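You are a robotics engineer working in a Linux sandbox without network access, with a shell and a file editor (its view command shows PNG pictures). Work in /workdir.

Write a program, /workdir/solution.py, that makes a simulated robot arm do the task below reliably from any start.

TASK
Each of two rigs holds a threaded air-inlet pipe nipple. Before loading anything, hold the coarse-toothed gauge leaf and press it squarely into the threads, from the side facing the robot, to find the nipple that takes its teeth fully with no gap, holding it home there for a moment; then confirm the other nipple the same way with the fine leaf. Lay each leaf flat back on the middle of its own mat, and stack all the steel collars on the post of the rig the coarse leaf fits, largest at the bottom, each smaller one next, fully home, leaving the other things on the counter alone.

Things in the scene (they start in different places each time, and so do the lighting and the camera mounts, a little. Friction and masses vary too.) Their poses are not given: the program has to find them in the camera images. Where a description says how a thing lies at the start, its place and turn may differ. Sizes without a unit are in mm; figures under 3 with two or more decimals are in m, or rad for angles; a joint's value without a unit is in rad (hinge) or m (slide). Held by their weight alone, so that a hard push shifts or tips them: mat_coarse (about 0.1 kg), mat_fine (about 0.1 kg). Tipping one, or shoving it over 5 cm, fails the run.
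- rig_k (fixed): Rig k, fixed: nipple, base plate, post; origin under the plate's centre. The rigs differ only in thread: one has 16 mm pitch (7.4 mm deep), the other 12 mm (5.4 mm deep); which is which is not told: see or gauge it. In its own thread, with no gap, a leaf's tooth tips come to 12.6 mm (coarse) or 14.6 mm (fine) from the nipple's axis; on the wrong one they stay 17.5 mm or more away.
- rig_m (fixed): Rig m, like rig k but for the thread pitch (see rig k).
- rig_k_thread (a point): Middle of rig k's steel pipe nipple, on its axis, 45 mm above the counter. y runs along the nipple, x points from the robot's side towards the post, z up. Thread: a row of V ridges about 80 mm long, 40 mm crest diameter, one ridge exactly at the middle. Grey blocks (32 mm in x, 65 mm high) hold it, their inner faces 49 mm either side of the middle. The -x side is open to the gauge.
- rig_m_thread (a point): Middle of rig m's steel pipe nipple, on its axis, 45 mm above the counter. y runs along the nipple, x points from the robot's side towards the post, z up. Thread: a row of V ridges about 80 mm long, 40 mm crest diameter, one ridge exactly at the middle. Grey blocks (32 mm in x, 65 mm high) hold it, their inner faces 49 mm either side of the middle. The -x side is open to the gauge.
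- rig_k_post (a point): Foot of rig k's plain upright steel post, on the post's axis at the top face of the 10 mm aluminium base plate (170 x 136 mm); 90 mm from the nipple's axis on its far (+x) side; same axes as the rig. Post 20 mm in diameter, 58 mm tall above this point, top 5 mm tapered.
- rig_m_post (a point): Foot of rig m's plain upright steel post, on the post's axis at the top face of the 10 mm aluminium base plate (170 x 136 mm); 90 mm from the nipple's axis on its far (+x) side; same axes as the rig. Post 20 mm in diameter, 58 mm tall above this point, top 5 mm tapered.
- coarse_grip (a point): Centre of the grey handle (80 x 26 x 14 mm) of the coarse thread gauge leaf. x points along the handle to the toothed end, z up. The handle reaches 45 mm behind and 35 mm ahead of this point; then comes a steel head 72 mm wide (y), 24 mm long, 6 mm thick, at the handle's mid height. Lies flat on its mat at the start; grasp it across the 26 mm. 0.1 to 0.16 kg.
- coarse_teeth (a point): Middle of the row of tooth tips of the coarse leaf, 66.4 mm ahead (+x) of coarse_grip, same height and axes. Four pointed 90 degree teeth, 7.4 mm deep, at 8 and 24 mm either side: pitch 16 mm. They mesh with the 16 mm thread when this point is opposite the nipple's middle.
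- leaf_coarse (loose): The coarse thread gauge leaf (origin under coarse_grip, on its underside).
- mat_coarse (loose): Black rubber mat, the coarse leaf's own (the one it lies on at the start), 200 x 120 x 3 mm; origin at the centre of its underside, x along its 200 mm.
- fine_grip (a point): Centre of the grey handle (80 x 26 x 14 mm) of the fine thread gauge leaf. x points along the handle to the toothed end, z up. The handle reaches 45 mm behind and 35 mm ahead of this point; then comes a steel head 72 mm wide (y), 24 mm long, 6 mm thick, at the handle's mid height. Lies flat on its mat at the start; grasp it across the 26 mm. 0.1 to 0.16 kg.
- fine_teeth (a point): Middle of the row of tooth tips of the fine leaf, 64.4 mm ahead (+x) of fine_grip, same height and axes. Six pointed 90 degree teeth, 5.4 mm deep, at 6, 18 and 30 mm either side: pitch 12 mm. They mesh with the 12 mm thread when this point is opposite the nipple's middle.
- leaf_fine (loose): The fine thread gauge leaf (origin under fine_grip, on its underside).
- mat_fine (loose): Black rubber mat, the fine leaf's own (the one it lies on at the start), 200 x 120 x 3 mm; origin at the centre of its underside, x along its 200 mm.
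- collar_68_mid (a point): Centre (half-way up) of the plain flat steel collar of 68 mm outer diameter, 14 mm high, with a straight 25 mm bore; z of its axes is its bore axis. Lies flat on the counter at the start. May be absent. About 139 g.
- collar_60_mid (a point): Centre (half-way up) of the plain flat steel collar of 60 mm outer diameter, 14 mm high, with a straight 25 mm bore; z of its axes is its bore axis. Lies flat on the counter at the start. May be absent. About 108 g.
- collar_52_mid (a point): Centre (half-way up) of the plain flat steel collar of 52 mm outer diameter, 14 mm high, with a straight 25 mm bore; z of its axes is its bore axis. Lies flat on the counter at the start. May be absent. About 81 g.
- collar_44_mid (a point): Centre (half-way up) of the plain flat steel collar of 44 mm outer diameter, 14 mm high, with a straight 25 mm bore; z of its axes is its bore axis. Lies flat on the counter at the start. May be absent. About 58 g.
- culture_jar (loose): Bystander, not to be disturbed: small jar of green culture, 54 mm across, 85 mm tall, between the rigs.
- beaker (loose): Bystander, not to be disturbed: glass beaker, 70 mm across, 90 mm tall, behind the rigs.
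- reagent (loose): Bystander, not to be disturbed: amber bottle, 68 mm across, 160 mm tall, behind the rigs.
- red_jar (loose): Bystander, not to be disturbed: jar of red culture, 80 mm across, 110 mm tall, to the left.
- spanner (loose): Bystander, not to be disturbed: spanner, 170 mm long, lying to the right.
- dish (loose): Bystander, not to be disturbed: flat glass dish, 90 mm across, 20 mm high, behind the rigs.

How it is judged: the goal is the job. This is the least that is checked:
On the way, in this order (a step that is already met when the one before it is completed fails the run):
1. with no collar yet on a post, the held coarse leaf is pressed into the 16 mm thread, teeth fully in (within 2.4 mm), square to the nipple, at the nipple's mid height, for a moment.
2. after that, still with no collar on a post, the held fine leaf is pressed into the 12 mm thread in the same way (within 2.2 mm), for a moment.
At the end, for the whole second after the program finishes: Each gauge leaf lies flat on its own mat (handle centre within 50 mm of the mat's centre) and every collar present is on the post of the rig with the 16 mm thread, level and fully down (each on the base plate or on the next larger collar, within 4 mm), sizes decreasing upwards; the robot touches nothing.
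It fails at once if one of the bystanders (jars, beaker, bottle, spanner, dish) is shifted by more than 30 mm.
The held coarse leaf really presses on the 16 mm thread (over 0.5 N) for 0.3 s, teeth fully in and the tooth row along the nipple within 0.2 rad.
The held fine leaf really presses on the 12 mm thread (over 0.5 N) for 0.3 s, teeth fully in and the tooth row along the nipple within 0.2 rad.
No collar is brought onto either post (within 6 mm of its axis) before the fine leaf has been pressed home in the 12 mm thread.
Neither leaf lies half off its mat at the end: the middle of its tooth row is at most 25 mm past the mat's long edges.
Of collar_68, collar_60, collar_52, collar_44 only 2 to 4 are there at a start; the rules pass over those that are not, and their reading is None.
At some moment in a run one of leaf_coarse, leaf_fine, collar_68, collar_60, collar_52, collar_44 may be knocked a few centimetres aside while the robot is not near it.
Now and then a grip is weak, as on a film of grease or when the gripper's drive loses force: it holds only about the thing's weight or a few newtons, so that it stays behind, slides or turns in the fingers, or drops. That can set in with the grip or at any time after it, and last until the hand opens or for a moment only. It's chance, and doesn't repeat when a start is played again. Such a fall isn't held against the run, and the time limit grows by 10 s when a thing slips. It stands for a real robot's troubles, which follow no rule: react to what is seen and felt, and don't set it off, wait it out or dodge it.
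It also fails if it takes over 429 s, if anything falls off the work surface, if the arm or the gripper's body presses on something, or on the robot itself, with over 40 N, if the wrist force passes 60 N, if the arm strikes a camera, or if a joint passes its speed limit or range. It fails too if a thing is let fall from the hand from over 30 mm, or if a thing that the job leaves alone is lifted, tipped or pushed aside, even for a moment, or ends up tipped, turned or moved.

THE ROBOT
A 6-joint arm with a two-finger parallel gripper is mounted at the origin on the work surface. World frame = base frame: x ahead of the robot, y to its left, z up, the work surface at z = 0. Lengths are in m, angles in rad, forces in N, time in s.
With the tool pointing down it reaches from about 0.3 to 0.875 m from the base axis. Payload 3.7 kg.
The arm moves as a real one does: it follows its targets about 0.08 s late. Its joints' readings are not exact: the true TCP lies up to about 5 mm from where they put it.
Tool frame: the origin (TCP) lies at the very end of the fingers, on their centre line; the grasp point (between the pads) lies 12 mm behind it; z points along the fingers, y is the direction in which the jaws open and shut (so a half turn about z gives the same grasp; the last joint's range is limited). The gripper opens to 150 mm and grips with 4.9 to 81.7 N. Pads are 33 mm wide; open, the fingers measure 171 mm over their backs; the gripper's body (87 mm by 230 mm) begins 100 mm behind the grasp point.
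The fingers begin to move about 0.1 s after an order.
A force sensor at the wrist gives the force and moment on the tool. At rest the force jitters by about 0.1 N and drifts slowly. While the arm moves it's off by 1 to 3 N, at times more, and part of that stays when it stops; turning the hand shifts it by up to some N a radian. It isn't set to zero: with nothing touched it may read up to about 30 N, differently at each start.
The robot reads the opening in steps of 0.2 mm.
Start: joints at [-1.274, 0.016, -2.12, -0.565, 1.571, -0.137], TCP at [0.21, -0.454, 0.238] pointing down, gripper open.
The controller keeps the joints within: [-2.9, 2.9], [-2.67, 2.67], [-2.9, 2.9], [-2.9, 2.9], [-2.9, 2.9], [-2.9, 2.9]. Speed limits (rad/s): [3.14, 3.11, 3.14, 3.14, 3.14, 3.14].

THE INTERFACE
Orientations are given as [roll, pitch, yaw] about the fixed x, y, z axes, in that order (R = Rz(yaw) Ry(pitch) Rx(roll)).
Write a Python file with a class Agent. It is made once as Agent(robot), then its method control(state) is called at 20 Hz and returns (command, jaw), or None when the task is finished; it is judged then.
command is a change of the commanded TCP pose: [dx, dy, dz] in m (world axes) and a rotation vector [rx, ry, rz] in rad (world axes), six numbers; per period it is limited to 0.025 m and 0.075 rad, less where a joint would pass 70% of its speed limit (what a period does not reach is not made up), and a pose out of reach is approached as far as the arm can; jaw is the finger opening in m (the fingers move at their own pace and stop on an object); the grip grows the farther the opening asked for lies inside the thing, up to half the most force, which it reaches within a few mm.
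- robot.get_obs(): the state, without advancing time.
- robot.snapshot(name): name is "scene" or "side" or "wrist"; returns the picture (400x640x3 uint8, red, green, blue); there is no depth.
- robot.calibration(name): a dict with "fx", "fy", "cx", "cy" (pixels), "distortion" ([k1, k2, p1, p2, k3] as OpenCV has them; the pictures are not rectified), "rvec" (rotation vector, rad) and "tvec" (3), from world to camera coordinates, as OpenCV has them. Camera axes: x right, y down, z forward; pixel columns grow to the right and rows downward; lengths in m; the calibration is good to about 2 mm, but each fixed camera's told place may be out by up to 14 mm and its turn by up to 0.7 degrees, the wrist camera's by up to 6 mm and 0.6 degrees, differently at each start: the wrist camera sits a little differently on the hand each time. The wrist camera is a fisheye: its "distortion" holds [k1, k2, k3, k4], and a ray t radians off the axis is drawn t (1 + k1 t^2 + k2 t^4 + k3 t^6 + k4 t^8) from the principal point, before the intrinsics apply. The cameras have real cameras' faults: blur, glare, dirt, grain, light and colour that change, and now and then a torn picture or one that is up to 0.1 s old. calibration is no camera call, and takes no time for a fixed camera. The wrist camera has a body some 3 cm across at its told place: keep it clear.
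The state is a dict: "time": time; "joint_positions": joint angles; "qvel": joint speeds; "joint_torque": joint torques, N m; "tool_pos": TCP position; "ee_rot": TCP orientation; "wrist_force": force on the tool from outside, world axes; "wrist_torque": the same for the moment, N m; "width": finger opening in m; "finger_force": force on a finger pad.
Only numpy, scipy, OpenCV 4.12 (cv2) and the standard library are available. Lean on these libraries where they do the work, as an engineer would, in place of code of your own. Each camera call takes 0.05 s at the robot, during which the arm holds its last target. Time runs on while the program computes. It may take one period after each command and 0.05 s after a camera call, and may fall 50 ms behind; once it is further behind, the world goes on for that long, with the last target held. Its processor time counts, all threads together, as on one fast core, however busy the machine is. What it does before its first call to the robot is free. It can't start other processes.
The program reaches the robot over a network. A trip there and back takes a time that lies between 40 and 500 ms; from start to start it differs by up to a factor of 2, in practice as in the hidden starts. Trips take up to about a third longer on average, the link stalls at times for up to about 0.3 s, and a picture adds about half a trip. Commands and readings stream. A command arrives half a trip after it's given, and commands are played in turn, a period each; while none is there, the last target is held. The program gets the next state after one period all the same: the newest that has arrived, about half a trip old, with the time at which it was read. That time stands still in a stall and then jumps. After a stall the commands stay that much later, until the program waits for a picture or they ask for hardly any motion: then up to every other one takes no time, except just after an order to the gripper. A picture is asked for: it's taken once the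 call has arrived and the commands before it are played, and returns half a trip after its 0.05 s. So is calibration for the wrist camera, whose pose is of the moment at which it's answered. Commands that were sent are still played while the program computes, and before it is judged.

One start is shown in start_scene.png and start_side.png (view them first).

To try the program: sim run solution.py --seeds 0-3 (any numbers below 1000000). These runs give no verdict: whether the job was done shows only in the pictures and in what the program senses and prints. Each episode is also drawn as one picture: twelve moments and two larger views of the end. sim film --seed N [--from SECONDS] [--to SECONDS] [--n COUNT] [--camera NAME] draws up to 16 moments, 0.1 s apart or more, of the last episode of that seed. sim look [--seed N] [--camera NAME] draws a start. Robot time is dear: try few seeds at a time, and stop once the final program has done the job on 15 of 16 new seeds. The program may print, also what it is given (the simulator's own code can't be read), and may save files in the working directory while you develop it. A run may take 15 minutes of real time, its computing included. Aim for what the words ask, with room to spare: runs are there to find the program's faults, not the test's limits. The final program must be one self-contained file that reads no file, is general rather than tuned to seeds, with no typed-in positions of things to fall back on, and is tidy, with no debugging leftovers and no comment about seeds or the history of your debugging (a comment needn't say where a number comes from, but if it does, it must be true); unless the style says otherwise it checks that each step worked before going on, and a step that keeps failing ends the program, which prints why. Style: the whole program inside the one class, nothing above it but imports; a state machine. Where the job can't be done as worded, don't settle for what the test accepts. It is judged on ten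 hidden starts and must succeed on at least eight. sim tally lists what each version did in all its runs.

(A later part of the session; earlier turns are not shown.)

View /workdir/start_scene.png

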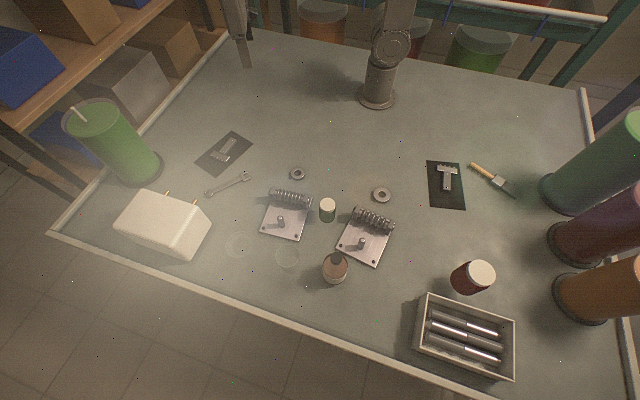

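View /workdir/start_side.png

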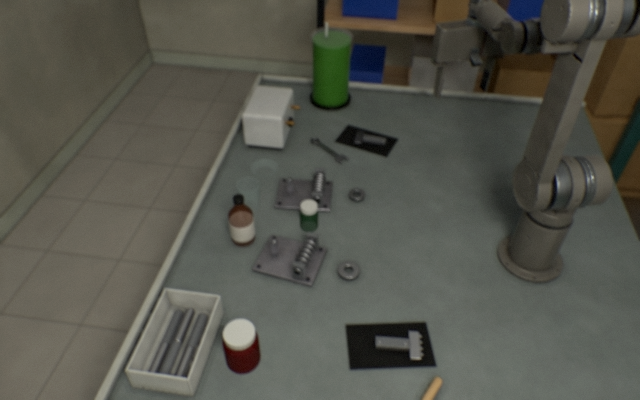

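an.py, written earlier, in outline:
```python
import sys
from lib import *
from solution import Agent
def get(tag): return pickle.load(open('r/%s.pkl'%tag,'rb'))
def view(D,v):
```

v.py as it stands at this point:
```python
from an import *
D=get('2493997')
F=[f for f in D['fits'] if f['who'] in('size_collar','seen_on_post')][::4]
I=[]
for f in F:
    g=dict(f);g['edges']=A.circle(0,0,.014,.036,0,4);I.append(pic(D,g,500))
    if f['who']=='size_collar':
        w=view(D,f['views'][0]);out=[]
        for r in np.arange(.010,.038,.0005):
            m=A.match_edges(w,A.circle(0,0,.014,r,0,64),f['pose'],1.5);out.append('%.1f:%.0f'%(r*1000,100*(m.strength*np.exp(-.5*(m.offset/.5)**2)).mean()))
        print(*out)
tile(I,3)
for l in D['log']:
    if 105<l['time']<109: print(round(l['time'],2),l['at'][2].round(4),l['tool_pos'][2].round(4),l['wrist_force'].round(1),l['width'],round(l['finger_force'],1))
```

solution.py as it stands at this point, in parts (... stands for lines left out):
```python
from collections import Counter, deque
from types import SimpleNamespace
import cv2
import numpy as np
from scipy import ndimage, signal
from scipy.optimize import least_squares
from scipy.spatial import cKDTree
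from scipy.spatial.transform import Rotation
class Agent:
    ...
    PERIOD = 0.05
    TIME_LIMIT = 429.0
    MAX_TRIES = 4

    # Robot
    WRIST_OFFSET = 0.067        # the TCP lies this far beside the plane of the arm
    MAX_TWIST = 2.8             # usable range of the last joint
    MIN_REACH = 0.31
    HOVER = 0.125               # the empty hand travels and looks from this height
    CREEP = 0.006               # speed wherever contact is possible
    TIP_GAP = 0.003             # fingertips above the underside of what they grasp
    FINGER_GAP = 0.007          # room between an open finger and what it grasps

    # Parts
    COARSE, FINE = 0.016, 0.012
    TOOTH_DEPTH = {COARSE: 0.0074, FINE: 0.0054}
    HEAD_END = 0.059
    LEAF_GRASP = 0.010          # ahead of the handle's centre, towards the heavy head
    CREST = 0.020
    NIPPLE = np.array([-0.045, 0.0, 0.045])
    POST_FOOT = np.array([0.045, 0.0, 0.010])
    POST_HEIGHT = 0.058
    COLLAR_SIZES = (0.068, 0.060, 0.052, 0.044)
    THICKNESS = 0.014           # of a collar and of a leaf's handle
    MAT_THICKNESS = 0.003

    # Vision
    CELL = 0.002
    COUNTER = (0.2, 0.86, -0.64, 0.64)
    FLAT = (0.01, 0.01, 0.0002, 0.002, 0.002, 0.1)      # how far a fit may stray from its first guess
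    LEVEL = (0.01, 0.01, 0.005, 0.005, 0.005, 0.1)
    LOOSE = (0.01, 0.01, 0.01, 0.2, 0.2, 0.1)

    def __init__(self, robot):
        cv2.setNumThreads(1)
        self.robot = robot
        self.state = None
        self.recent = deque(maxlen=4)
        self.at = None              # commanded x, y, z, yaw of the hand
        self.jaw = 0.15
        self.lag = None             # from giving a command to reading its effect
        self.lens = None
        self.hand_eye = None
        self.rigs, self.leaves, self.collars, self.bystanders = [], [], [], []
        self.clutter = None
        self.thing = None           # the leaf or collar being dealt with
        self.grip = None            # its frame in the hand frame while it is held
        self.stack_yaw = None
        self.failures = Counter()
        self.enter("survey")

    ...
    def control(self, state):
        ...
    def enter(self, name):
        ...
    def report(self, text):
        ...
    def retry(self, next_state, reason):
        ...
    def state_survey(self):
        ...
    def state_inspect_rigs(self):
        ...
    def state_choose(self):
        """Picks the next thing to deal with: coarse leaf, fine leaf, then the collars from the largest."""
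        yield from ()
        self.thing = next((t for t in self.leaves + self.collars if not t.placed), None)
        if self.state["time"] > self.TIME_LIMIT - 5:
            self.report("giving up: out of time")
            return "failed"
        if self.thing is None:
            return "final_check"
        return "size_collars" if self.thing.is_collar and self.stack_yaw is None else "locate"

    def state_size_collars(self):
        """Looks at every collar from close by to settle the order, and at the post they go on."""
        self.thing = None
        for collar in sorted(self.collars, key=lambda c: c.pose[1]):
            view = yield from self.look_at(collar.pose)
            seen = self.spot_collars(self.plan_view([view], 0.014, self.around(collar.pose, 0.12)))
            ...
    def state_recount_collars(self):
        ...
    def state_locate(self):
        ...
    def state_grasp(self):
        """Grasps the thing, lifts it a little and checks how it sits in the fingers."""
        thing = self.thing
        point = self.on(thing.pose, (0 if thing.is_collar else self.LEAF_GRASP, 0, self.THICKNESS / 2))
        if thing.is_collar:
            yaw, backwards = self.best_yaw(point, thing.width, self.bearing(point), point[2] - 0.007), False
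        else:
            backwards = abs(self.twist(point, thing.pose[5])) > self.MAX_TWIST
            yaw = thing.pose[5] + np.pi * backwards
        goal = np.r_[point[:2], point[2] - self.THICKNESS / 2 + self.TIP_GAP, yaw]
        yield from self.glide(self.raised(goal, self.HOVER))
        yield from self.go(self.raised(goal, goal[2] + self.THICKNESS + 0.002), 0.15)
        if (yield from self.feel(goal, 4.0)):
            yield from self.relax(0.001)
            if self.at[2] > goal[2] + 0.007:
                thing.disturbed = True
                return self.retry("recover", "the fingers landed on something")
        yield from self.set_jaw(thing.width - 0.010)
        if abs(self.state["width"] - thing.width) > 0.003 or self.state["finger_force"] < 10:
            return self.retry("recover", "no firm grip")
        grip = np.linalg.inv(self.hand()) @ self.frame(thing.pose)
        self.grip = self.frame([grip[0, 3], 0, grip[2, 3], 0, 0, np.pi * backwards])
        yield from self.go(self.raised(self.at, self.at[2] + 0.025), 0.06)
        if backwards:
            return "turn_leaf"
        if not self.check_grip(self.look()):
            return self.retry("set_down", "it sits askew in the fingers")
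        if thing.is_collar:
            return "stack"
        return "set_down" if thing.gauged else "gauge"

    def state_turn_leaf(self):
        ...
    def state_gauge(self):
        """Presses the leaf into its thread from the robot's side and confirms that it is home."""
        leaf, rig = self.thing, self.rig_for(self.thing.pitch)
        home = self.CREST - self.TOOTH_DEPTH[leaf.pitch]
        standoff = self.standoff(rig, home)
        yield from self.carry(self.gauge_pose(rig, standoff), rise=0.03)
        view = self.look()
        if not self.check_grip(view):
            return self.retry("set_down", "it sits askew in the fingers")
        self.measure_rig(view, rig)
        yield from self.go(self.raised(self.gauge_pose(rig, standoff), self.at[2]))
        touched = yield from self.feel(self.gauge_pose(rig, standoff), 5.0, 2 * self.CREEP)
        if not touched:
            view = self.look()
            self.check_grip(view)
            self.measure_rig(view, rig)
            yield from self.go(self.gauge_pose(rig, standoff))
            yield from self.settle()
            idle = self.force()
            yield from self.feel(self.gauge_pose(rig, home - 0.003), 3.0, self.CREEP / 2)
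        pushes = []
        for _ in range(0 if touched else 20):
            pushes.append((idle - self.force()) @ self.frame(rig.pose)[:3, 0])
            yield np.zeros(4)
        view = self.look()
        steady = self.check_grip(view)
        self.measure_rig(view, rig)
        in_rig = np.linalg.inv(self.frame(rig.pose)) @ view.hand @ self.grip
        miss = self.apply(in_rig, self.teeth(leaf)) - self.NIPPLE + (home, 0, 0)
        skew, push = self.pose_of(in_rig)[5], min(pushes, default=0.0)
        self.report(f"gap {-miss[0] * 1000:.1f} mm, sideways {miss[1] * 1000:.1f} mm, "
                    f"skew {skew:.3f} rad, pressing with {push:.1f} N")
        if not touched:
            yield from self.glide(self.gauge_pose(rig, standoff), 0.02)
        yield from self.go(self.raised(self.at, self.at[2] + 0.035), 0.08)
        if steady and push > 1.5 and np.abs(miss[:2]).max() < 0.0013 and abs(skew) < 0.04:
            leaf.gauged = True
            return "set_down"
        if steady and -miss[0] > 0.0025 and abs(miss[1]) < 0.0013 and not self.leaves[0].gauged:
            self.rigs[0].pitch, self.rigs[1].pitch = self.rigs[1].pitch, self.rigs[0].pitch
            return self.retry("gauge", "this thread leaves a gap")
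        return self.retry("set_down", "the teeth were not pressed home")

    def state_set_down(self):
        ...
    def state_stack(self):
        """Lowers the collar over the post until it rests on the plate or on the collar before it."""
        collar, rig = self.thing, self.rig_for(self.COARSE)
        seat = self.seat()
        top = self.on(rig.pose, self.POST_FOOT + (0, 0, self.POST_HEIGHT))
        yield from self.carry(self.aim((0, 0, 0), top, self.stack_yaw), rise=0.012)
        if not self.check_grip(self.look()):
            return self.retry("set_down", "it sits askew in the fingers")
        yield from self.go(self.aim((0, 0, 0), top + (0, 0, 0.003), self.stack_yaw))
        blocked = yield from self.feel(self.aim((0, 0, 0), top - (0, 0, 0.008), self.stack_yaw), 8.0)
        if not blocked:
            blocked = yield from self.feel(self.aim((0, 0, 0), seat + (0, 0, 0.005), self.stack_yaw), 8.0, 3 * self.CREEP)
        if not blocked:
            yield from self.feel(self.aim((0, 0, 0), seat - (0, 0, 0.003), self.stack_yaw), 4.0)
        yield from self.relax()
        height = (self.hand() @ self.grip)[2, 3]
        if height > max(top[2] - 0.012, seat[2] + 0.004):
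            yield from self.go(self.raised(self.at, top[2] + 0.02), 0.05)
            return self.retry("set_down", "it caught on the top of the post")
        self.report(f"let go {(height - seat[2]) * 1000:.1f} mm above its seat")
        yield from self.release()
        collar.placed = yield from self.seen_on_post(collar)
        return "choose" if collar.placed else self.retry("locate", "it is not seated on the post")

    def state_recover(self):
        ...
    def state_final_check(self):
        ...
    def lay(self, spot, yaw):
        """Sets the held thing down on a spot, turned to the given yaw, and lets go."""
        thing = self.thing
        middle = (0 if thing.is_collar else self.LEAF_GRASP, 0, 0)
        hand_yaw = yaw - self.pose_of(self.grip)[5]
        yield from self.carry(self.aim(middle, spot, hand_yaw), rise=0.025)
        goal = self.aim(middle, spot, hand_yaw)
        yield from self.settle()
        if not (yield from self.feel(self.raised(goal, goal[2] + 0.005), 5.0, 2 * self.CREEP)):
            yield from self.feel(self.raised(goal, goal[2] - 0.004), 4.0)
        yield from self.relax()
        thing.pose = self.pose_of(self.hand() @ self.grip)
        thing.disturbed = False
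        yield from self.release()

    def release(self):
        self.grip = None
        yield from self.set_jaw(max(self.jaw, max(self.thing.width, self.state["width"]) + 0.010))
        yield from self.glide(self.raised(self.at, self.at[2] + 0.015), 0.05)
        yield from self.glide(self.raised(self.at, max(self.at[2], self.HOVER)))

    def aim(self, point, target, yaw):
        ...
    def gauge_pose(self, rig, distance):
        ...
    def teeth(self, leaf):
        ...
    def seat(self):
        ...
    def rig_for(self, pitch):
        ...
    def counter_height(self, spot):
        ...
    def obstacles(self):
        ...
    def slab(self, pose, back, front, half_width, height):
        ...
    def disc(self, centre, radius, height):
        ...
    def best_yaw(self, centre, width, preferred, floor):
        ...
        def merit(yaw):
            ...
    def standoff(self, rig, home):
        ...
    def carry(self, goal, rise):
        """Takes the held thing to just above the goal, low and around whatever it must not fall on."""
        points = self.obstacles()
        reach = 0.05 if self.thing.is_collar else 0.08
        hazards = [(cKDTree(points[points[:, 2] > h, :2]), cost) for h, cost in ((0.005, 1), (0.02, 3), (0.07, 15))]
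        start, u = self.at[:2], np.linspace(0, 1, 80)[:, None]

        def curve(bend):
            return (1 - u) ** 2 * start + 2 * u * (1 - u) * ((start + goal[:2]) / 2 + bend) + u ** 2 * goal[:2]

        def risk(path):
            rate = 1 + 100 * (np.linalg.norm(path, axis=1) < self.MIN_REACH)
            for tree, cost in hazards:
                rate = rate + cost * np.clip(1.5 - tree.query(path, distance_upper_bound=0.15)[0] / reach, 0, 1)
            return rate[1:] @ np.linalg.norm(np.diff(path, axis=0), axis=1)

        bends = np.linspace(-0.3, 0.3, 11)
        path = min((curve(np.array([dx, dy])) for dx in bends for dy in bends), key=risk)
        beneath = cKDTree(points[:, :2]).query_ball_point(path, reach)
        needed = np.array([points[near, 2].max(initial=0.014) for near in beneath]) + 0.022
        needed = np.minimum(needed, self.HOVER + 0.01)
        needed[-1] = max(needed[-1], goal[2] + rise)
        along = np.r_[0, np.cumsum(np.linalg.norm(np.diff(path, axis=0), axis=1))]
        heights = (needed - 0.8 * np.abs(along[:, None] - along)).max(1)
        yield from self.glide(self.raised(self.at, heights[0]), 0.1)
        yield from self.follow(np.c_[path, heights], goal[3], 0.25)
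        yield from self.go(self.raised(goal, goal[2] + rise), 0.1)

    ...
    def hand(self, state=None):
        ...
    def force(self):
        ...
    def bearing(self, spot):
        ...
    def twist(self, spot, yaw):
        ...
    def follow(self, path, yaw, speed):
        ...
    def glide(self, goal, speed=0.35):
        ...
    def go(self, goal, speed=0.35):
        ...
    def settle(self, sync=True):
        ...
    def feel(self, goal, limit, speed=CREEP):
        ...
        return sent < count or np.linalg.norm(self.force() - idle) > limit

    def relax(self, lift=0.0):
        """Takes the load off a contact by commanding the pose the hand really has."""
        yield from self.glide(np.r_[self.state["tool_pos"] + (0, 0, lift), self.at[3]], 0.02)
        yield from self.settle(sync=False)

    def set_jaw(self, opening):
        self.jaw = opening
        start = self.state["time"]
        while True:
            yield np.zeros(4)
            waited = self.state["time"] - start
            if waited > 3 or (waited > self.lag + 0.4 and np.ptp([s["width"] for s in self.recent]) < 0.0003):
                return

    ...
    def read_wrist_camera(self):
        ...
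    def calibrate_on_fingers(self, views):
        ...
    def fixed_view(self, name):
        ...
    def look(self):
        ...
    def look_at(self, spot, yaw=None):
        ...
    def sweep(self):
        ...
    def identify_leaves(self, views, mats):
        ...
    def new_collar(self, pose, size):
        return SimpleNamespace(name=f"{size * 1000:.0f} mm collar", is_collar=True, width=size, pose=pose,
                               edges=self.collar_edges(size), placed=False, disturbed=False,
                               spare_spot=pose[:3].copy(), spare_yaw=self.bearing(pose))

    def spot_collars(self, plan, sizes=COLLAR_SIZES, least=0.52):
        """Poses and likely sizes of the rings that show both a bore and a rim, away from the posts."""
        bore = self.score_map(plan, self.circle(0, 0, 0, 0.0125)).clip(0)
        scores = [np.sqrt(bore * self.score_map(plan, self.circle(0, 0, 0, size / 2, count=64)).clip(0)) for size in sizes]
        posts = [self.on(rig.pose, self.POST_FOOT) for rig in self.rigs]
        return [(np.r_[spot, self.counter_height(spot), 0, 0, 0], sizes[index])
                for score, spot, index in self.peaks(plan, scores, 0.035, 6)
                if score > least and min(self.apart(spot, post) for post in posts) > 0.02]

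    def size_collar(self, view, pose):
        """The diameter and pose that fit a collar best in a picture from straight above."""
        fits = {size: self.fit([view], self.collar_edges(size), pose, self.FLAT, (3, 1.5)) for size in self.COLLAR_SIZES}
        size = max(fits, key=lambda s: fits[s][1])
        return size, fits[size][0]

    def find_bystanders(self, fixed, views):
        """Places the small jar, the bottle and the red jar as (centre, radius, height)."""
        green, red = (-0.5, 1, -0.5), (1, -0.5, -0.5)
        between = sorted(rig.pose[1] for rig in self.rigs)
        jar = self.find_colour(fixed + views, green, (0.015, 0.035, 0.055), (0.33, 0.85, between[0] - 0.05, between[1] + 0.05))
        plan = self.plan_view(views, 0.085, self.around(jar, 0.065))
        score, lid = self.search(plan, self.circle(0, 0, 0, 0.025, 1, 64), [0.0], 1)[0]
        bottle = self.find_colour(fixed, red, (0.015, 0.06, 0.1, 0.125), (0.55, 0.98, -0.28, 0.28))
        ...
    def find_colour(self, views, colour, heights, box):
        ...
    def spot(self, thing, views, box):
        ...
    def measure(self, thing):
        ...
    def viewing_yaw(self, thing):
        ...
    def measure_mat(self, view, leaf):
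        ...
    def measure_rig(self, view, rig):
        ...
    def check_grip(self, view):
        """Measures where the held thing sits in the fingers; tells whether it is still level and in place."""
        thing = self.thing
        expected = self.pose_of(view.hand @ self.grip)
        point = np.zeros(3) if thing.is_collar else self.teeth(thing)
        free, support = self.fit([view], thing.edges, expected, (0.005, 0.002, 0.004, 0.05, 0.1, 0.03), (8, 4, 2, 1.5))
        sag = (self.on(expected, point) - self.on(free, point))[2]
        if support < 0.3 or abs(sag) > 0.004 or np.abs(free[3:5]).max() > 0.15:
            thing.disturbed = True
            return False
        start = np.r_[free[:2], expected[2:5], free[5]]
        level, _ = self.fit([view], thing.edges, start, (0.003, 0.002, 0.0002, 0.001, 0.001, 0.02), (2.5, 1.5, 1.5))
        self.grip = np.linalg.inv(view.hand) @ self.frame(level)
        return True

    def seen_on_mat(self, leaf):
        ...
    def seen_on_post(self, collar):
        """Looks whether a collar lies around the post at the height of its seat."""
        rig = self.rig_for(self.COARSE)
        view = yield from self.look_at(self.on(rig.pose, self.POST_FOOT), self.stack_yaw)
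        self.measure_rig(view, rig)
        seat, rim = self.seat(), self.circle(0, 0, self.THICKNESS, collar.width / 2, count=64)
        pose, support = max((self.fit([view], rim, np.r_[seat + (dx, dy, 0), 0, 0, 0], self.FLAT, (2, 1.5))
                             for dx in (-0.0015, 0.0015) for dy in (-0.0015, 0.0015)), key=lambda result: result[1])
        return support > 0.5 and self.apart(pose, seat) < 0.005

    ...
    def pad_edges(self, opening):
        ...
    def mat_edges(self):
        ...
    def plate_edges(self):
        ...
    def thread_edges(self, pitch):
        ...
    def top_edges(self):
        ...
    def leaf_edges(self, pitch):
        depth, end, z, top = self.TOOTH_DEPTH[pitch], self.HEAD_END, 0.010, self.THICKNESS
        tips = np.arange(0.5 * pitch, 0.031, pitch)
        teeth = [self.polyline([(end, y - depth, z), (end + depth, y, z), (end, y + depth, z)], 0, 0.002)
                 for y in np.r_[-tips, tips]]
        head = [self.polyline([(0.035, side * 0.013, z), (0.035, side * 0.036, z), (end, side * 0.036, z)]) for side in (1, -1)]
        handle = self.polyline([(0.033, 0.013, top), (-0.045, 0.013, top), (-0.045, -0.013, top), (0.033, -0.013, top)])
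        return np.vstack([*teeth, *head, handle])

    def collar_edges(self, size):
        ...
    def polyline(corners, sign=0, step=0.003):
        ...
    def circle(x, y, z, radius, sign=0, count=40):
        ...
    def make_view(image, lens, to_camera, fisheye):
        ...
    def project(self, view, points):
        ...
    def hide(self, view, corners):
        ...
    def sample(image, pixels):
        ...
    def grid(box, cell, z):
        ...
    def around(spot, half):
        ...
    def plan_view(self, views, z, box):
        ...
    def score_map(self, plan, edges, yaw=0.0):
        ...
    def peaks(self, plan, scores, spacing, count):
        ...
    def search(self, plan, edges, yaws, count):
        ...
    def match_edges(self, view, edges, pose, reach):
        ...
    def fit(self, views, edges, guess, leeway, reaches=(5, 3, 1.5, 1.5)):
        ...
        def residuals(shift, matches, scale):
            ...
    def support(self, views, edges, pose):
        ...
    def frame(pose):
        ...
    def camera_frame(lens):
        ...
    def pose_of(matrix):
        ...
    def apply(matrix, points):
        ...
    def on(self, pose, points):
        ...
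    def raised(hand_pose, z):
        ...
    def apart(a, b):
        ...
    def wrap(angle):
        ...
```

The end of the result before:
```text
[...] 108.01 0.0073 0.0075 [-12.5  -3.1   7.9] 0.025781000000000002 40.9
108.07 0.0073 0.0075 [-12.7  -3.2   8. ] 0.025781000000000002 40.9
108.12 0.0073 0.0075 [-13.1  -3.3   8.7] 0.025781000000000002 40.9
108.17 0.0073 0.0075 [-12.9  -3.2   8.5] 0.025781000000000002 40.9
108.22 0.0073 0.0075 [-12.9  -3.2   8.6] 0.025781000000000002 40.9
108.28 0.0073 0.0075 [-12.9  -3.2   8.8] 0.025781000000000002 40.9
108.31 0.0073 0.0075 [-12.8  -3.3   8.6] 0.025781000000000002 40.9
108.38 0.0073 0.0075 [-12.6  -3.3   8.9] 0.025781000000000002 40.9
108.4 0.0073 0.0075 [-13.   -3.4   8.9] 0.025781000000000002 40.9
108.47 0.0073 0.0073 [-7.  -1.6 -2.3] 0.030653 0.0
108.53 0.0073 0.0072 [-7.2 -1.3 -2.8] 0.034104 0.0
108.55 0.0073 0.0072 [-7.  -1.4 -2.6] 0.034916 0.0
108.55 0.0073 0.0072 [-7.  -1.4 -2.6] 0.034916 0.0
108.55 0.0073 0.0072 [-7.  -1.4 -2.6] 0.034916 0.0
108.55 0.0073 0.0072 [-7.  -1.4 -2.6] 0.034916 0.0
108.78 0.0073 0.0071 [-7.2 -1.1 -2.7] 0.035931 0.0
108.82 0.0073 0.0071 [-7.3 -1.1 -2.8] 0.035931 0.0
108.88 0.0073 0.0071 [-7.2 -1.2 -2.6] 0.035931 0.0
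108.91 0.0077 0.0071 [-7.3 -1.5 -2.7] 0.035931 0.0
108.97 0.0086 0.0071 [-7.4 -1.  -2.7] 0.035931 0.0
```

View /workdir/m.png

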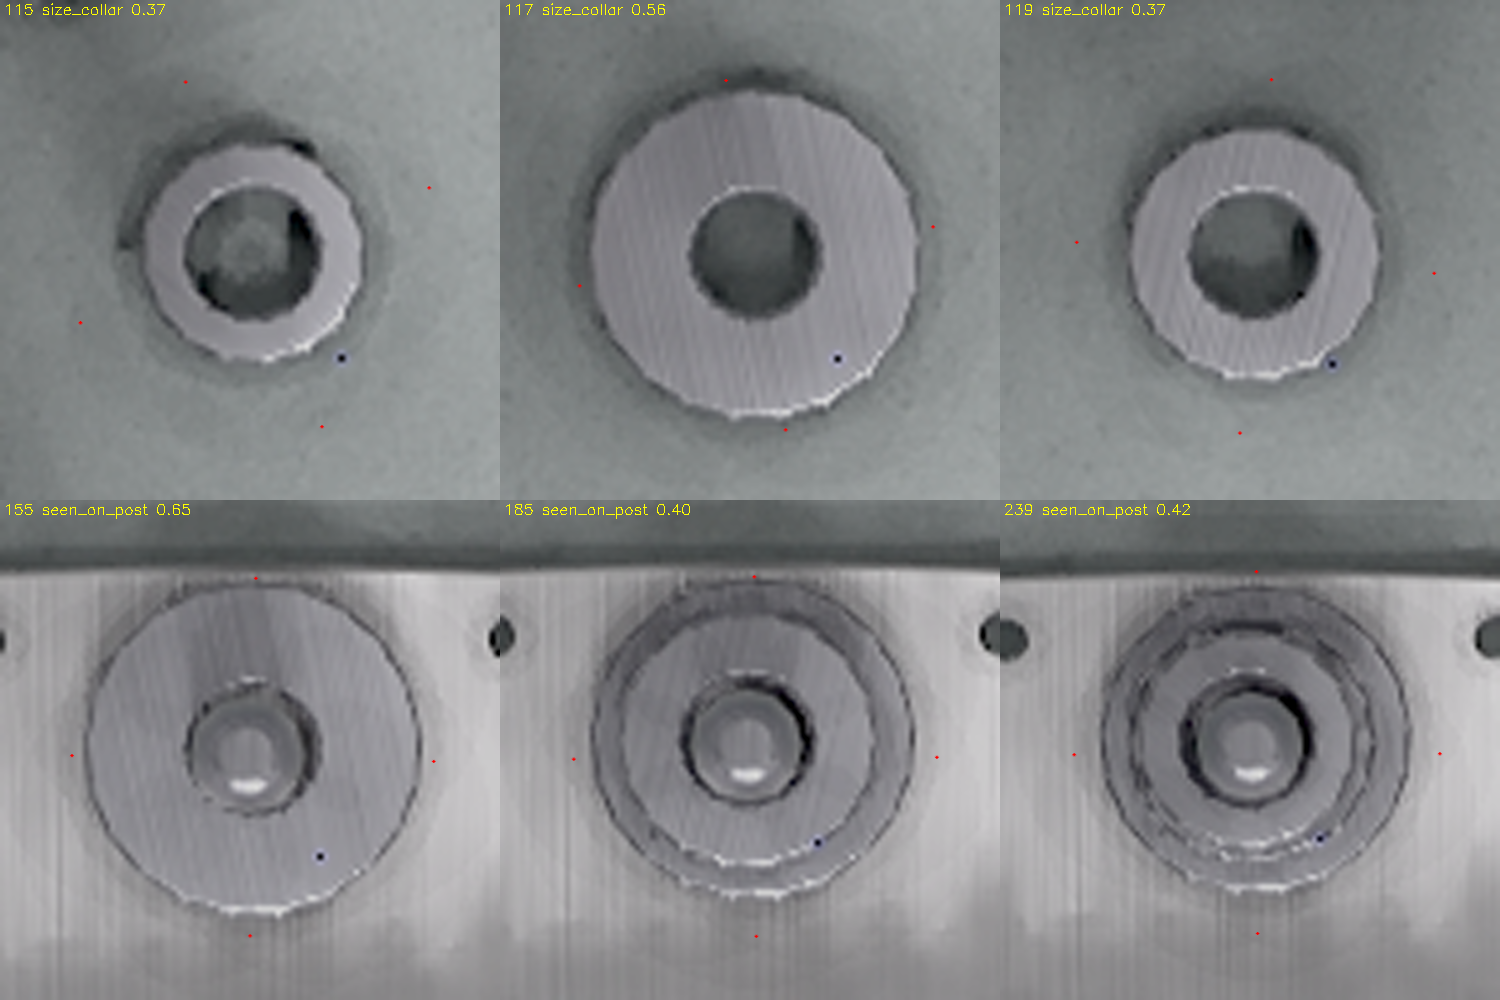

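```bash
cd /workdir; cat > v.py <<'E'
from an import *
D=get('2493997');L=D['log']
def avg(a,b):
    S=[l for l in L if a<l['time']<b]; return np.mean([l['wrist_force'] for l in S],0),np.mean([l['wrist_torque'] for l in S],0),S[0]['at'][3]
for l in L:
    if 22<l['time']<33 and int(l['time']*20)%8==0: print(round(l['time'],2),l['at'].round(4),l['wrist_force'].round(1),l['wrist_torque'].round(3),l['width'],round(l['finger_force'],1))
for f in D['fits']:
    if f['who'] in('measure','check_grip') and len(f['edges'])>100 and f['leeway'][2]<.001:
        w=view(D,f['views'][0]);e=f['edges'];m=A.match_edges(w,e,f['pose'],2)
        G={'teeth':e[:,0]>.0591,'hside':abs(e[:,1])>.0359,'hback':abs(e[:,0]-.035)<1e-5,'handle':(e[:,2]>.013)&(e[:,0]>-.0449),'tail':e[:,0]<-.0449}
        sg=np.sign(((A.project(w,A.on(f['pose'],e[:,:3]-[.045,0,0]*(e[:,:1]>.0349)*0+0))*0).sum(1))+1)
        out=[]
        for k,g in G.items():
            s=np.where(e[:,1]>0,1,-1) if k in('hside','hback') else np.ones(len(e))
            g=g&(m.strength>.5); out.append('%s %.2f(%d)'%(k,np.median((m.offset*s)[g]) if g.any() else 0,g.sum()))
        print(round(f['t']),f['who'],*out)
E
python3 v.py
```

```text
22.01 [ 0.4062 -0.2935  0.1248 -1.1497] [-7.6 -0.2 -2. ] [-0.02   0.226  0.04 ] 0.039991 0.0
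22.41 [ 0.4183 -0.2993  0.1249 -1.5678] [-7.7 -0.1 -2.5] [-0.024  0.229  0.054] 0.039991 0.0
22.81 [ 0.4321 -0.3058  0.1249 -2.0456] [-9.9  0.4 -1.7] [-0.021  0.242  0.065] 0.039991 0.0
23.21 [ 0.446  -0.3124  0.1249 -2.5274] [-8.3  2.1 -2.5] [0.015 0.262 0.101] 0.039991 0.0
24.01 [ 0.4677 -0.3226  0.125  -3.279 ] [-7.5  2.7 -2.4] [0.044 0.255 0.077] 0.039991 0.0
24.4 [ 0.4723 -0.3248  0.125  -3.4366] [-6.6  1.9 -2.8] [0.053 0.249 0.057] 0.039991 0.0
24.81 [ 0.4725 -0.3249  0.1065 -3.4438] [-6.4  1.9 -2.1] [0.062 0.258 0.051] 0.039991 0.0
25.21 [ 0.4725 -0.3249  0.0541 -3.4438] [-5.9  3.1 -1.8] [0.064 0.24  0.057] 0.039991 0.0
25.61 [ 0.4725 -0.3249  0.0236 -3.4438] [-6.1  2.  -2.9] [0.062 0.238 0.042] 0.039991 0.0
26.0 [ 0.4725 -0.3249  0.0236 -3.4438] [-7.   2.2 -2. ] [0.071 0.237 0.048] 0.039991 0.0
26.04 [ 0.4725 -0.3249  0.0236 -3.4438] [-6.3  2.1 -2.3] [0.081 0.255 0.054] 0.039991 0.0
26.8 [ 0.4726 -0.3248  0.0213 -3.4436] [-6.5  2.1 -2.4] [0.072 0.248 0.042] 0.039991 0.0
27.2 [ 0.4726 -0.3248  0.0192 -3.4437] [-6.4  2.1 -2.6] [0.086 0.228 0.049] 0.039991 0.0
27.6 [ 0.4725 -0.3248  0.0169 -3.4437] [-6.7  2.  -2.1] [0.075 0.242 0.055] 0.039991 0.0
28.01 [ 0.4725 -0.3248  0.0145 -3.4437] [-6.6  1.9 -2.4] [0.059 0.244 0.041] 0.039991 0.0
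28.41 [ 0.4725 -0.3249  0.0121 -3.4437] [-6.3  2.  -2. ] [0.062 0.239 0.039] 0.039991 0.0
28.81 [ 0.4725 -0.3249  0.0097 -3.4438] [-6.4  2.1 -2.3] [0.075 0.237 0.049] 0.039991 0.0
29.21 [ 0.4725 -0.3249  0.0076 -3.4438] [-6.5  2.4 -2.5] [0.074 0.227 0.051] 0.039991 0.0
29.23 [ 0.4725 -0.3249  0.0076 -3.4438] [-6.7  2.2 -2.5] [0.073 0.235 0.043] 0.039991 0.0
29.61 [ 0.4725 -0.3249  0.0076 -3.4438] [-6.6  1.9 -2.3] [0.065 0.257 0.03 ] 0.039991 0.0
30.01 [ 0.4725 -0.3249  0.0076 -3.4438] [-6.6  1.9 -2.4] [0.065 0.242 0.058] 0.039991 0.0
30.41 [ 0.4725 -0.3249  0.0076 -3.4438] [-6.5  2.2 -2.8] [0.095 0.207 0.067] 0.025781000000000002 40.8
30.8 [ 0.4725 -0.3249  0.0228 -3.4438] [-6.8  2.  -4.2] [0.074 0.271 0.063] 0.025781000000000002 40.8
30.84 [ 0.4725 -0.3249  0.0253 -3.4438] [-6.8  2.  -3.8] [0.048 0.247 0.037] 0.025781000000000002 40.8
31.21 [ 0.4725 -0.3249  0.0326 -3.4438] [-6.4  1.8 -3.5] [0.068 0.23  0.048] 0.025781000000000002 40.8
31.61 [ 0.4725 -0.3249  0.0326 -3.4438] [-6.6  1.9 -4. ] [0.067 0.249 0.048] 0.025781000000000002 40.8
32.41 [ 0.4725 -0.325   0.0349 -3.4437] [-6.5  2.  -4. ] [0.079 0.238 0.05 ] 0.025781000000000002 40.8
32.82 [ 0.4695 -0.3227  0.036  -3.3947] [-6.8  2.1 -3.5] [0.054 0.241 0.044] 0.025781000000000002 40.8
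21 measure teeth -0.01(40) hside 0.02(16) hback 0.16(16) handle 0.43(52) tail 0.32(9)
32 check_grip teeth -0.09(40) hside 0.29(16) hback 0.29(16) handle 0.22(5) tail 0.00(0)
38 check_grip teeth 0.10(38) hside -0.11(13) hback -0.07(15) handle 0.06(4) tail 0.00(0)
42 check_grip teeth -0.27(36) hside -0.54(15) hback -0.03(16) handle -0.08(5) tail 0.00(0)
50 check_grip teeth 0.16(32) hside 0.09(15) hback -0.22(9) handle 0.10(5) tail 0.00(0)
65 measure teeth -0.10(40) hside 0.10(16) hback 0.48(16) handle 0.46(52) tail 0.20(9)
69 measure teeth -0.10(48) hside 0.27(16) hback 0.16(16) handle 0.22(52) tail -0.03(9)
79 check_grip teeth -0.12(48) hside 0.34(16) hback 0.32(16) handle -0.34(4) tail 0.00(0)
84 check_grip teeth -0.11(44) hside 0.39(15) hback 0.19(16) handle 0.13(4) tail 0.00(0)
89 check_grip teeth 0.07(45) hside 0.67(15) hback 0.02(14) handle 0.31(3) tail 0.00(0)
96 check_grip teeth -0.00(35) hside -0.11(13) hback 0.03(14) handle 1.27(3) tail 0.00(0)
113 measure teeth -0.08(48) hside 0.18(16) hback 0.20(16) handle 0.22(52) tail 0.05(9)
253 measure teeth -0.10(48) hside 0.19(16) hback 0.25(16) handle 0.24(52) tail 0.05(9)
256 measure teeth -0.11(40) hside 0.05(16) hback 0.45(16) handle 0.46(52) tail 0.15(9)
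```

```bash
cd /workdir; cat > ed.py <<'E'
import re
s=open('solution.py').read()
def rep(a,b,n=1):
    global s
    assert s.count(a)==n,(s.count(a),a)
    s=s.replace(a,b)
def func(name,new):
    global s
    m=re.search(r'    def %s\(.*?(?=\n    (def |@|# ---))'%name,s,re.S); s=s[:m.start()]+new.strip('\n')+'\n'+s[m.end():]
def save(): open('solution.py','w').write(s); open('dev.py','w').write(s+open('devtail.py').read())
E
cat > e1.py <<'E'
from ed import *
rep("    CREEP = 0.006               # speed wherever contact is possible\n","    CREEP = 0.005               # speed wherever contact is possible\n    TOUCH = 0.003               # speed wherever contact is meant\n")
rep("    MAT_THICKNESS = 0.003\n","    MAT_THICKNESS = 0.003\n    BORE_EDGE = 0.013           # the bore's radius as it shows, with its chamfer\n    RIM_CHAMFER = 0.00125\n")
rep("        self.stack_yaw = None\n","        self.askew = False          # whether it has turned or slid there\n        self.stack_yaw = None\n")
func('collar_edges','''
    def rim_edges(self, size):
        return self.circle(0, 0, self.THICKNESS, size / 2 - self.RIM_CHAMFER, count=56)

    def bore_edges(self):
        return self.circle(0, 0, self.THICKNESS, self.BORE_EDGE, count=36)

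    def collar_edges(self, size):
        return np.vstack([self.rim_edges(size), self.bore_edges()])
''')
rep("self.circle(0, 0, 0, 0.0125)).clip(0)","self.bore_edges()).clip(0)")
rep("self.circle(0, 0, 0, size / 2, count=64)).clip(0)","self.rim_edges(size)).clip(0)")
rep("self.circle(0, 0, self.THICKNESS, collar.width / 2, count=64)","self.rim_edges(collar.width)")
func('size_collar','''
    def size_collar(self, view, pose):
        """The diameter and pose of a collar seen from above: its rim is the first clear ring outside the bore."""
        pose, _ = self.fit([view], self.bore_edges(), pose, self.FLAT, (3, 1.5))
        rims = {size: self.fit([view], self.collar_edges(size), pose, self.FLAT, (1.5,))[0] for size in self.COLLAR_SIZES}
        support = {size: self.support([view], self.rim_edges(size), rims[size]) for size in rims}
        size = min(size for size in rims if support[size] >= 0.75 * max(support.values()))
        return size, rims[size]
''')
rep("[(0.035, side * 0.013, z), (0.035, side * 0.036, z), (end, side * 0.036, z)]) for side in (1, -1)]","[(0.0352, side * 0.013, z), (0.0352, side * 0.0358, z), (end, side * 0.0358, z)])\n                for side in (1, -1)]")
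rep("[(0.033, 0.013, top), (-0.045, 0.013, top), (-0.045, -0.013, top), (0.033, -0.013, top)]","[(0.033, 0.0127, top), (-0.0448, 0.0127, top), (-0.0448, -0.0127, top), (0.033, -0.0127, top)]")
func('check_grip','''
    def check_grip(self, view, fresh=False):
        """Measures where the held thing sits in the fingers; tells whether it is still level and in place.

        The jaws fix its sideways place and its yaw, so these are only measured on a fresh grip.
        """
        thing, fixed = self.thing, 1e-5
        expected = self.pose_of(view.hand @ self.grip)
        start = np.linalg.inv(view.hand) @ self.frame(expected)
        in_hand = SimpleNamespace(**{**vars(view), "to_camera": self.hand_eye})
        start = self.pose_of(self.grip)
        across = 0.001 if fresh else fixed
        level, support = self.fit([in_hand], thing.edges, start, (0.002, across, fixed, fixed, fixed, 10 * across), (3, 2, 1.5))
        free, free_support = max((self.fit([in_hand], thing.edges, start + (slide, 0, 0, 0, pitch, 0),
                                           (0.005, 0.001, 0.004, 0.02, 0.15, 0.01), (8, 4, 2, 1.5))
                                  for slide, pitch in ((0, 0), (-0.01, 0), (0, 0.25), (0, -0.25))), key=lambda result: result[1])
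        point = np.zeros(3) if thing.is_collar else self.teeth(thing)
        moved = np.linalg.norm(self.on(free, point) - self.on(level, point)) > 0.003 or abs(free[4]) > 0.12
        self.askew = support < 0.3 or (moved and free_support > support + 0.12)
        if not self.askew:
            self.grip = self.frame(level)
        return not self.askew
'''.replace("""        expected = self.pose_of(view.hand @ self.grip)
        start = np.linalg.inv(view.hand) @ self.frame(expected)
""",""))
rep("""        if not self.check_grip(self.look()):
            return self.retry("set_down", "it sits askew in the fingers")
        if thing.is_collar:""","""        if not self.check_grip(self.look(), fresh=True):
            return self.retry("set_down", "it sits askew in the fingers")
        if thing.is_collar:""")
rep("""        self.grip = self.frame([grip[0, 3], 0, grip[2, 3], 0, 0, np.pi * backwards])
""","""        self.grip, self.askew = self.frame([grip[0, 3], 0, grip[2, 3], 0, 0, np.pi * backwards]), False
""")
rep("""        if (yield from self.feel(goal, 4.0)):
            yield from self.relax(0.001)
            if self.at[2] > goal[2] + 0.007:
                thing.disturbed = True
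                return self.retry("recover", "the fingers landed on something")
        yield from self.set_jaw(thing.width - 0.010)
""","""        if (yield from self.feel(goal, 4.0)):
            if self.at[2] > goal[2] + 0.007:
                return self.retry("recover", "the fingers landed on something")
            yield from self.go(self.raised(self.at, self.at[2] + 0.001))
        yield from self.set_jaw(thing.width - 0.014)
        if thing.is_collar and any(abs(self.state["width"] - size) < 0.002 for size in self.COLLAR_SIZES if size != thing.width):
            yield from self.release()
            return self.retry("recount_collars", "the fingers measure another size")
""")
rep("""self.feel(self.gauge_pose(rig, home - 0.003), 3.0, self.CREEP / 2)""","""self.feel(self.gauge_pose(rig, home - 0.003), 3.0, self.TOUCH, press=True)""")
rep("""        touched = yield from self.feel(self.gauge_pose(rig, standoff), 5.0, 2 * self.CREEP)
        if not touched:
            view = self.look()
            self.check_grip(view)
            self.measure_rig(view, rig)
            yield from self.go(self.gauge_pose(rig, standoff))
            yield from self.settle()
            idle = self.force()
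            yield from self.feel(self.gauge_pose(rig, home - 0.003), 3.0, self.TOUCH, press=True)
        pushes = []
        for _ in range(0 if touched else 20):
            pushes.append((idle - self.force()) @ self.frame(rig.pose)[:3, 0])
            yield np.zeros(4)
""","""        speed = self.CREEP * (2.5 if standoff > self.CREST + 0.003 else 1)
        pushes = []
        if not (yield from self.feel(self.gauge_pose(rig, standoff), 5.0, speed)):
            self.measure_rig(self.look(), rig)
            yield from self.go(self.gauge_pose(rig, standoff))
            idle = self.force()
            yield from self.feel(self.gauge_pose(rig, home - 0.003), 4.0, self.TOUCH, press=True)
            for _ in range(round(self.HOLD / self.PERIOD)):
                pushes.append((idle - self.force()) @ self.frame(rig.pose)[:3, 0])
                yield np.zeros(4)
""")
rep("        if not touched:\n","        if pushes:\n")
rep("    TIP_GAP =","    HOLD = 1.0                  # how long a leaf is held home\n    TIP_GAP =")
rep("""            blocked = yield from self.feel(self.aim((0, 0, 0), seat + (0, 0, 0.005), self.stack_yaw), 8.0, 3 * self.CREEP)
        if not blocked:
            yield from self.feel(self.aim((0, 0, 0), seat - (0, 0, 0.003), self.stack_yaw), 4.0)
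        yield from self.relax()
""","""            blocked = yield from self.feel(self.aim((0, 0, 0), seat + (0, 0, 0.004), self.stack_yaw), 6.0, 3 * self.CREEP)
        if not blocked:
            yield from self.feel(self.aim((0, 0, 0), seat - (0, 0, 0.003), self.stack_yaw), 3.0, self.TOUCH)
""")
rep("top - (0, 0, 0.008), self.stack_yaw), 8.0)","top - (0, 0, 0.007), self.stack_yaw), 6.0)")
rep("""        yield from self.carry(self.aim(middle, spot, hand_yaw), rise=0.025)
        goal = self.aim(middle, spot, hand_yaw)
        yield from self.settle()
        if not (yield from self.feel(self.raised(goal, goal[2] + 0.005), 5.0, 2 * self.CREEP)):
            yield from self.feel(self.raised(goal, goal[2] - 0.004), 4.0)
        yield from self.relax()
        thing.pose = self.pose_of(self.hand() @ self.grip)
        thing.disturbed = False
""","""        goal = self.aim(middle, spot, hand_yaw)
        yield from self.carry(goal, rise=0.008 + self.hang())
        if not (yield from self.feel(self.raised(goal, goal[2] + 0.003), 4.0, 1.4 * self.CREEP)):
            yield from self.feel(self.raised(goal, goal[2] - 0.004), 3.0, self.TOUCH)
        thing.pose = self.pose_of(self.hand() @ self.grip)
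        thing.disturbed = False
""")
rep("""    def release(self):""","""    def hang(self):
        \"\"\"How much lower than usual the held thing may reach.\"\"\"
        return (0.02 if self.thing.is_collar else 0.045) * self.askew

    def release(self):""")
rep("+ 0.022\n        needed = np.minimum(needed, self.HOVER + 0.01)","+ 0.022\n        needed = np.minimum(needed, self.HOVER + 0.01) + self.hang()")
func('feel','''
    def feel(self, goal, limit, speed=CREEP, press=False):
        """Moves straight towards a pose until the force changes by the limit; tells whether it did.

        The command never runs far ahead of the last reading, so a stalled link cannot build up force.
        Unless it is to press, the hand takes the load off again at once.
        """
        idle = self.force()
        way = np.r_[goal[:3] - self.at[:3], self.wrap(goal[3] - self.at[3])]
        count = int(np.linalg.norm(way[:3]) / (speed * self.PERIOD)) + 1
        sent, last_sent = 0, self.state["time"]
        while np.linalg.norm(self.state["wrist_force"] - idle) < limit:
            if sent < count and np.linalg.norm(self.at[:3] - self.state["tool_pos"]) < speed * (self.lag + 0.1) + 0.0005:
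                sent, last_sent = sent + 1, self.state["time"]
                yield way / count
            elif self.state["time"] > last_sent + (2.0 if sent < count else self.lag + 0.2):
                return sent < count
            else:
                yield np.zeros(4)
        if not press:
            yield np.r_[self.state["tool_pos"] - self.at[:3], 0]
        yield from self.settle(sync=False)
        return True
''')
func('relax','')
save()
E
python3 e1.py; grep -n -B3 -A3 "def set_jaw" solution.py; sed -i 's/^\n\n\n    def/\n    def/' solution.py; cat > v.py <<'E'
from an import *
D=get('2493997');A.hand_eye=D['he']
for f in [f for f in D['fits'] if f['who']=='size_collar'][::4]:
    w=view(D,f['views'][0]);s,p=A.size_collar(w,f['guess']);print(s,p,A.support([w],A.collar_edges(s),p))
from types import SimpleNamespace as N
for f in [f for f in D['fits'] if f['who']=='check_grip' and f['leeway'][2]>.001]:
    w=view(D,f['views'][0]);t=f['t']
    A.thing=D['leaves'][int(t>65)] if t<113 else A.new_collar(np.array([.5,0,0,0,0,0]),.068 if t<150 else .052 if t<180 else .044)
    if t<113: A.thing.edges=A.leaf_edges(A.thing.pitch)
    g0=np.linalg.inv(w.hand)@A.frame(f['guess']);A.grip=g0
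    ok=A.check_grip(w,True);g=A.grip.copy();out=[]
    for d in [(0.003,0,0,0,0,0),(0.006,0,0,0,0,0),(.015,0,0,0,0,0),(0,0,.005,0,0,0),(0,0,0,0,.1,0),(0,0,0,0,-.1,0),(0,0,0,0,-.2,0),(0,0,0,0,.3,0),(0,0,0,0,-.5,0)]:
        A.grip=g@A.frame(d);out.append(int(A.check_grip(w)))
    print(round(t),ok,A.pose_of(g)*1000,round(A.support([w],A.thing.edges,A.pose_of(w.hand@g)),2),out)
E
python3 v.py
```

```text
568-
569-
570-
571:    def set_jaw(self, opening):
572-        self.jaw = opening
573-        start = self.state["time"]
574-        while True:
0.044 [ 0.454  -0.1021  0.0024 -0.     -0.      0.    ] 0.8939258446877562
0.068 [ 0.4304  0.0013  0.0023  0.     -0.      0.    ] 0.9039985803956353
0.052 [ 0.501   0.1144  0.0022 -0.     -0.     -0.0002] 0.8970189824532899
32 True [-10.8747   0.0065  -2.9361  -0.      -0.       0.12  ] 0.87 [1, 0, 0, 0, 0, 0, 0, 0, 0]
38 True [-10.1796  -0.0288  -2.7532  -0.0733  -0.21     8.5722] 0.64 [1, 0, 0, 1, 0, 1, 0, 0, 0]
42 True [-10.008   -0.1253  -2.7679  -0.0797  -0.2437   4.1768] 0.64 [1, 0, 0, 1, 1, 1, 0, 0, 0]
50 True [-11.7513  -0.2328  -2.8341  -0.0049  -0.1826  -0.4315] 0.61 [1, 0, 0, 0, 0, 0, 0, 0, 0]
79 True [-10.1334  -0.1783  -2.8999  -0.      -0.       9.6151] 0.83 [1, 0, 0, 0, 0, 0, 0, 0, 0]
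84 True [-10.0795  -0.361   -2.6065  -0.155   -0.242   12.6747] 0.63 [1, 0, 0, 0, 0, 1, 0, 0, 0]
89 True [-10.0925  -0.7197  -2.4791  -0.1295  -0.3716  12.9456] 0.57 [1, 0, 0, 0, 0, 0, 0, 0, 0]
96 True [-9.8307 -0.8749 -2.3877 -0.1715 -0.5373 10.3652] 0.55 [1, 0, 0, 1, 0, 0, 0, 0, 0]
136 True [-0.3225  0.0812 -2.7112  0.      0.      0.001 ] 0.68 [1, 0, 0, 1, 1, 1, 1, 1, 0]
140 True [-0.0682 -0.6869 -2.7855  0.0622 -0.1242 -1.2702] 0.69 [1, 0, 0, 0, 0, 0, 0, 0, 0]
166 True [-0.0057 -0.7803 -2.9058 -0.     -0.     -0.002 ] 0.69 [1, 0, 0, 0, 1, 1, 1, 1, 1]
171 True [-0.1251 -0.6447 -2.9424 -0.0308 -0.0616 -0.8796] 0.73 [1, 0, 0, 0, 1, 1, 1, 1, 1]
198 True [-0.6959  0.2334 -2.813  -0.      0.      0.0022] 0.71 [1, 0, 0, 1, 1, 0, 0, 0, 0]
202 True [-0.3282 -0.8351 -2.8209 -0.0078  0.001  -0.3401] 0.7 [1, 0, 0, 0, 1, 1, 1, 1, 1]
223 True [-0.4298  0.2135 -2.8078  0.     -0.      0.001 ] 0.72 [1, 0, 0, 1, 1, 1, 0, 0, 0]
227 True [-0.0492 -0.8546 -2.7972 -0.0116  0.0196 -0.5193] 0.71 [1, 0, 0, 0, 1, 1, 1, 1, 1]
```

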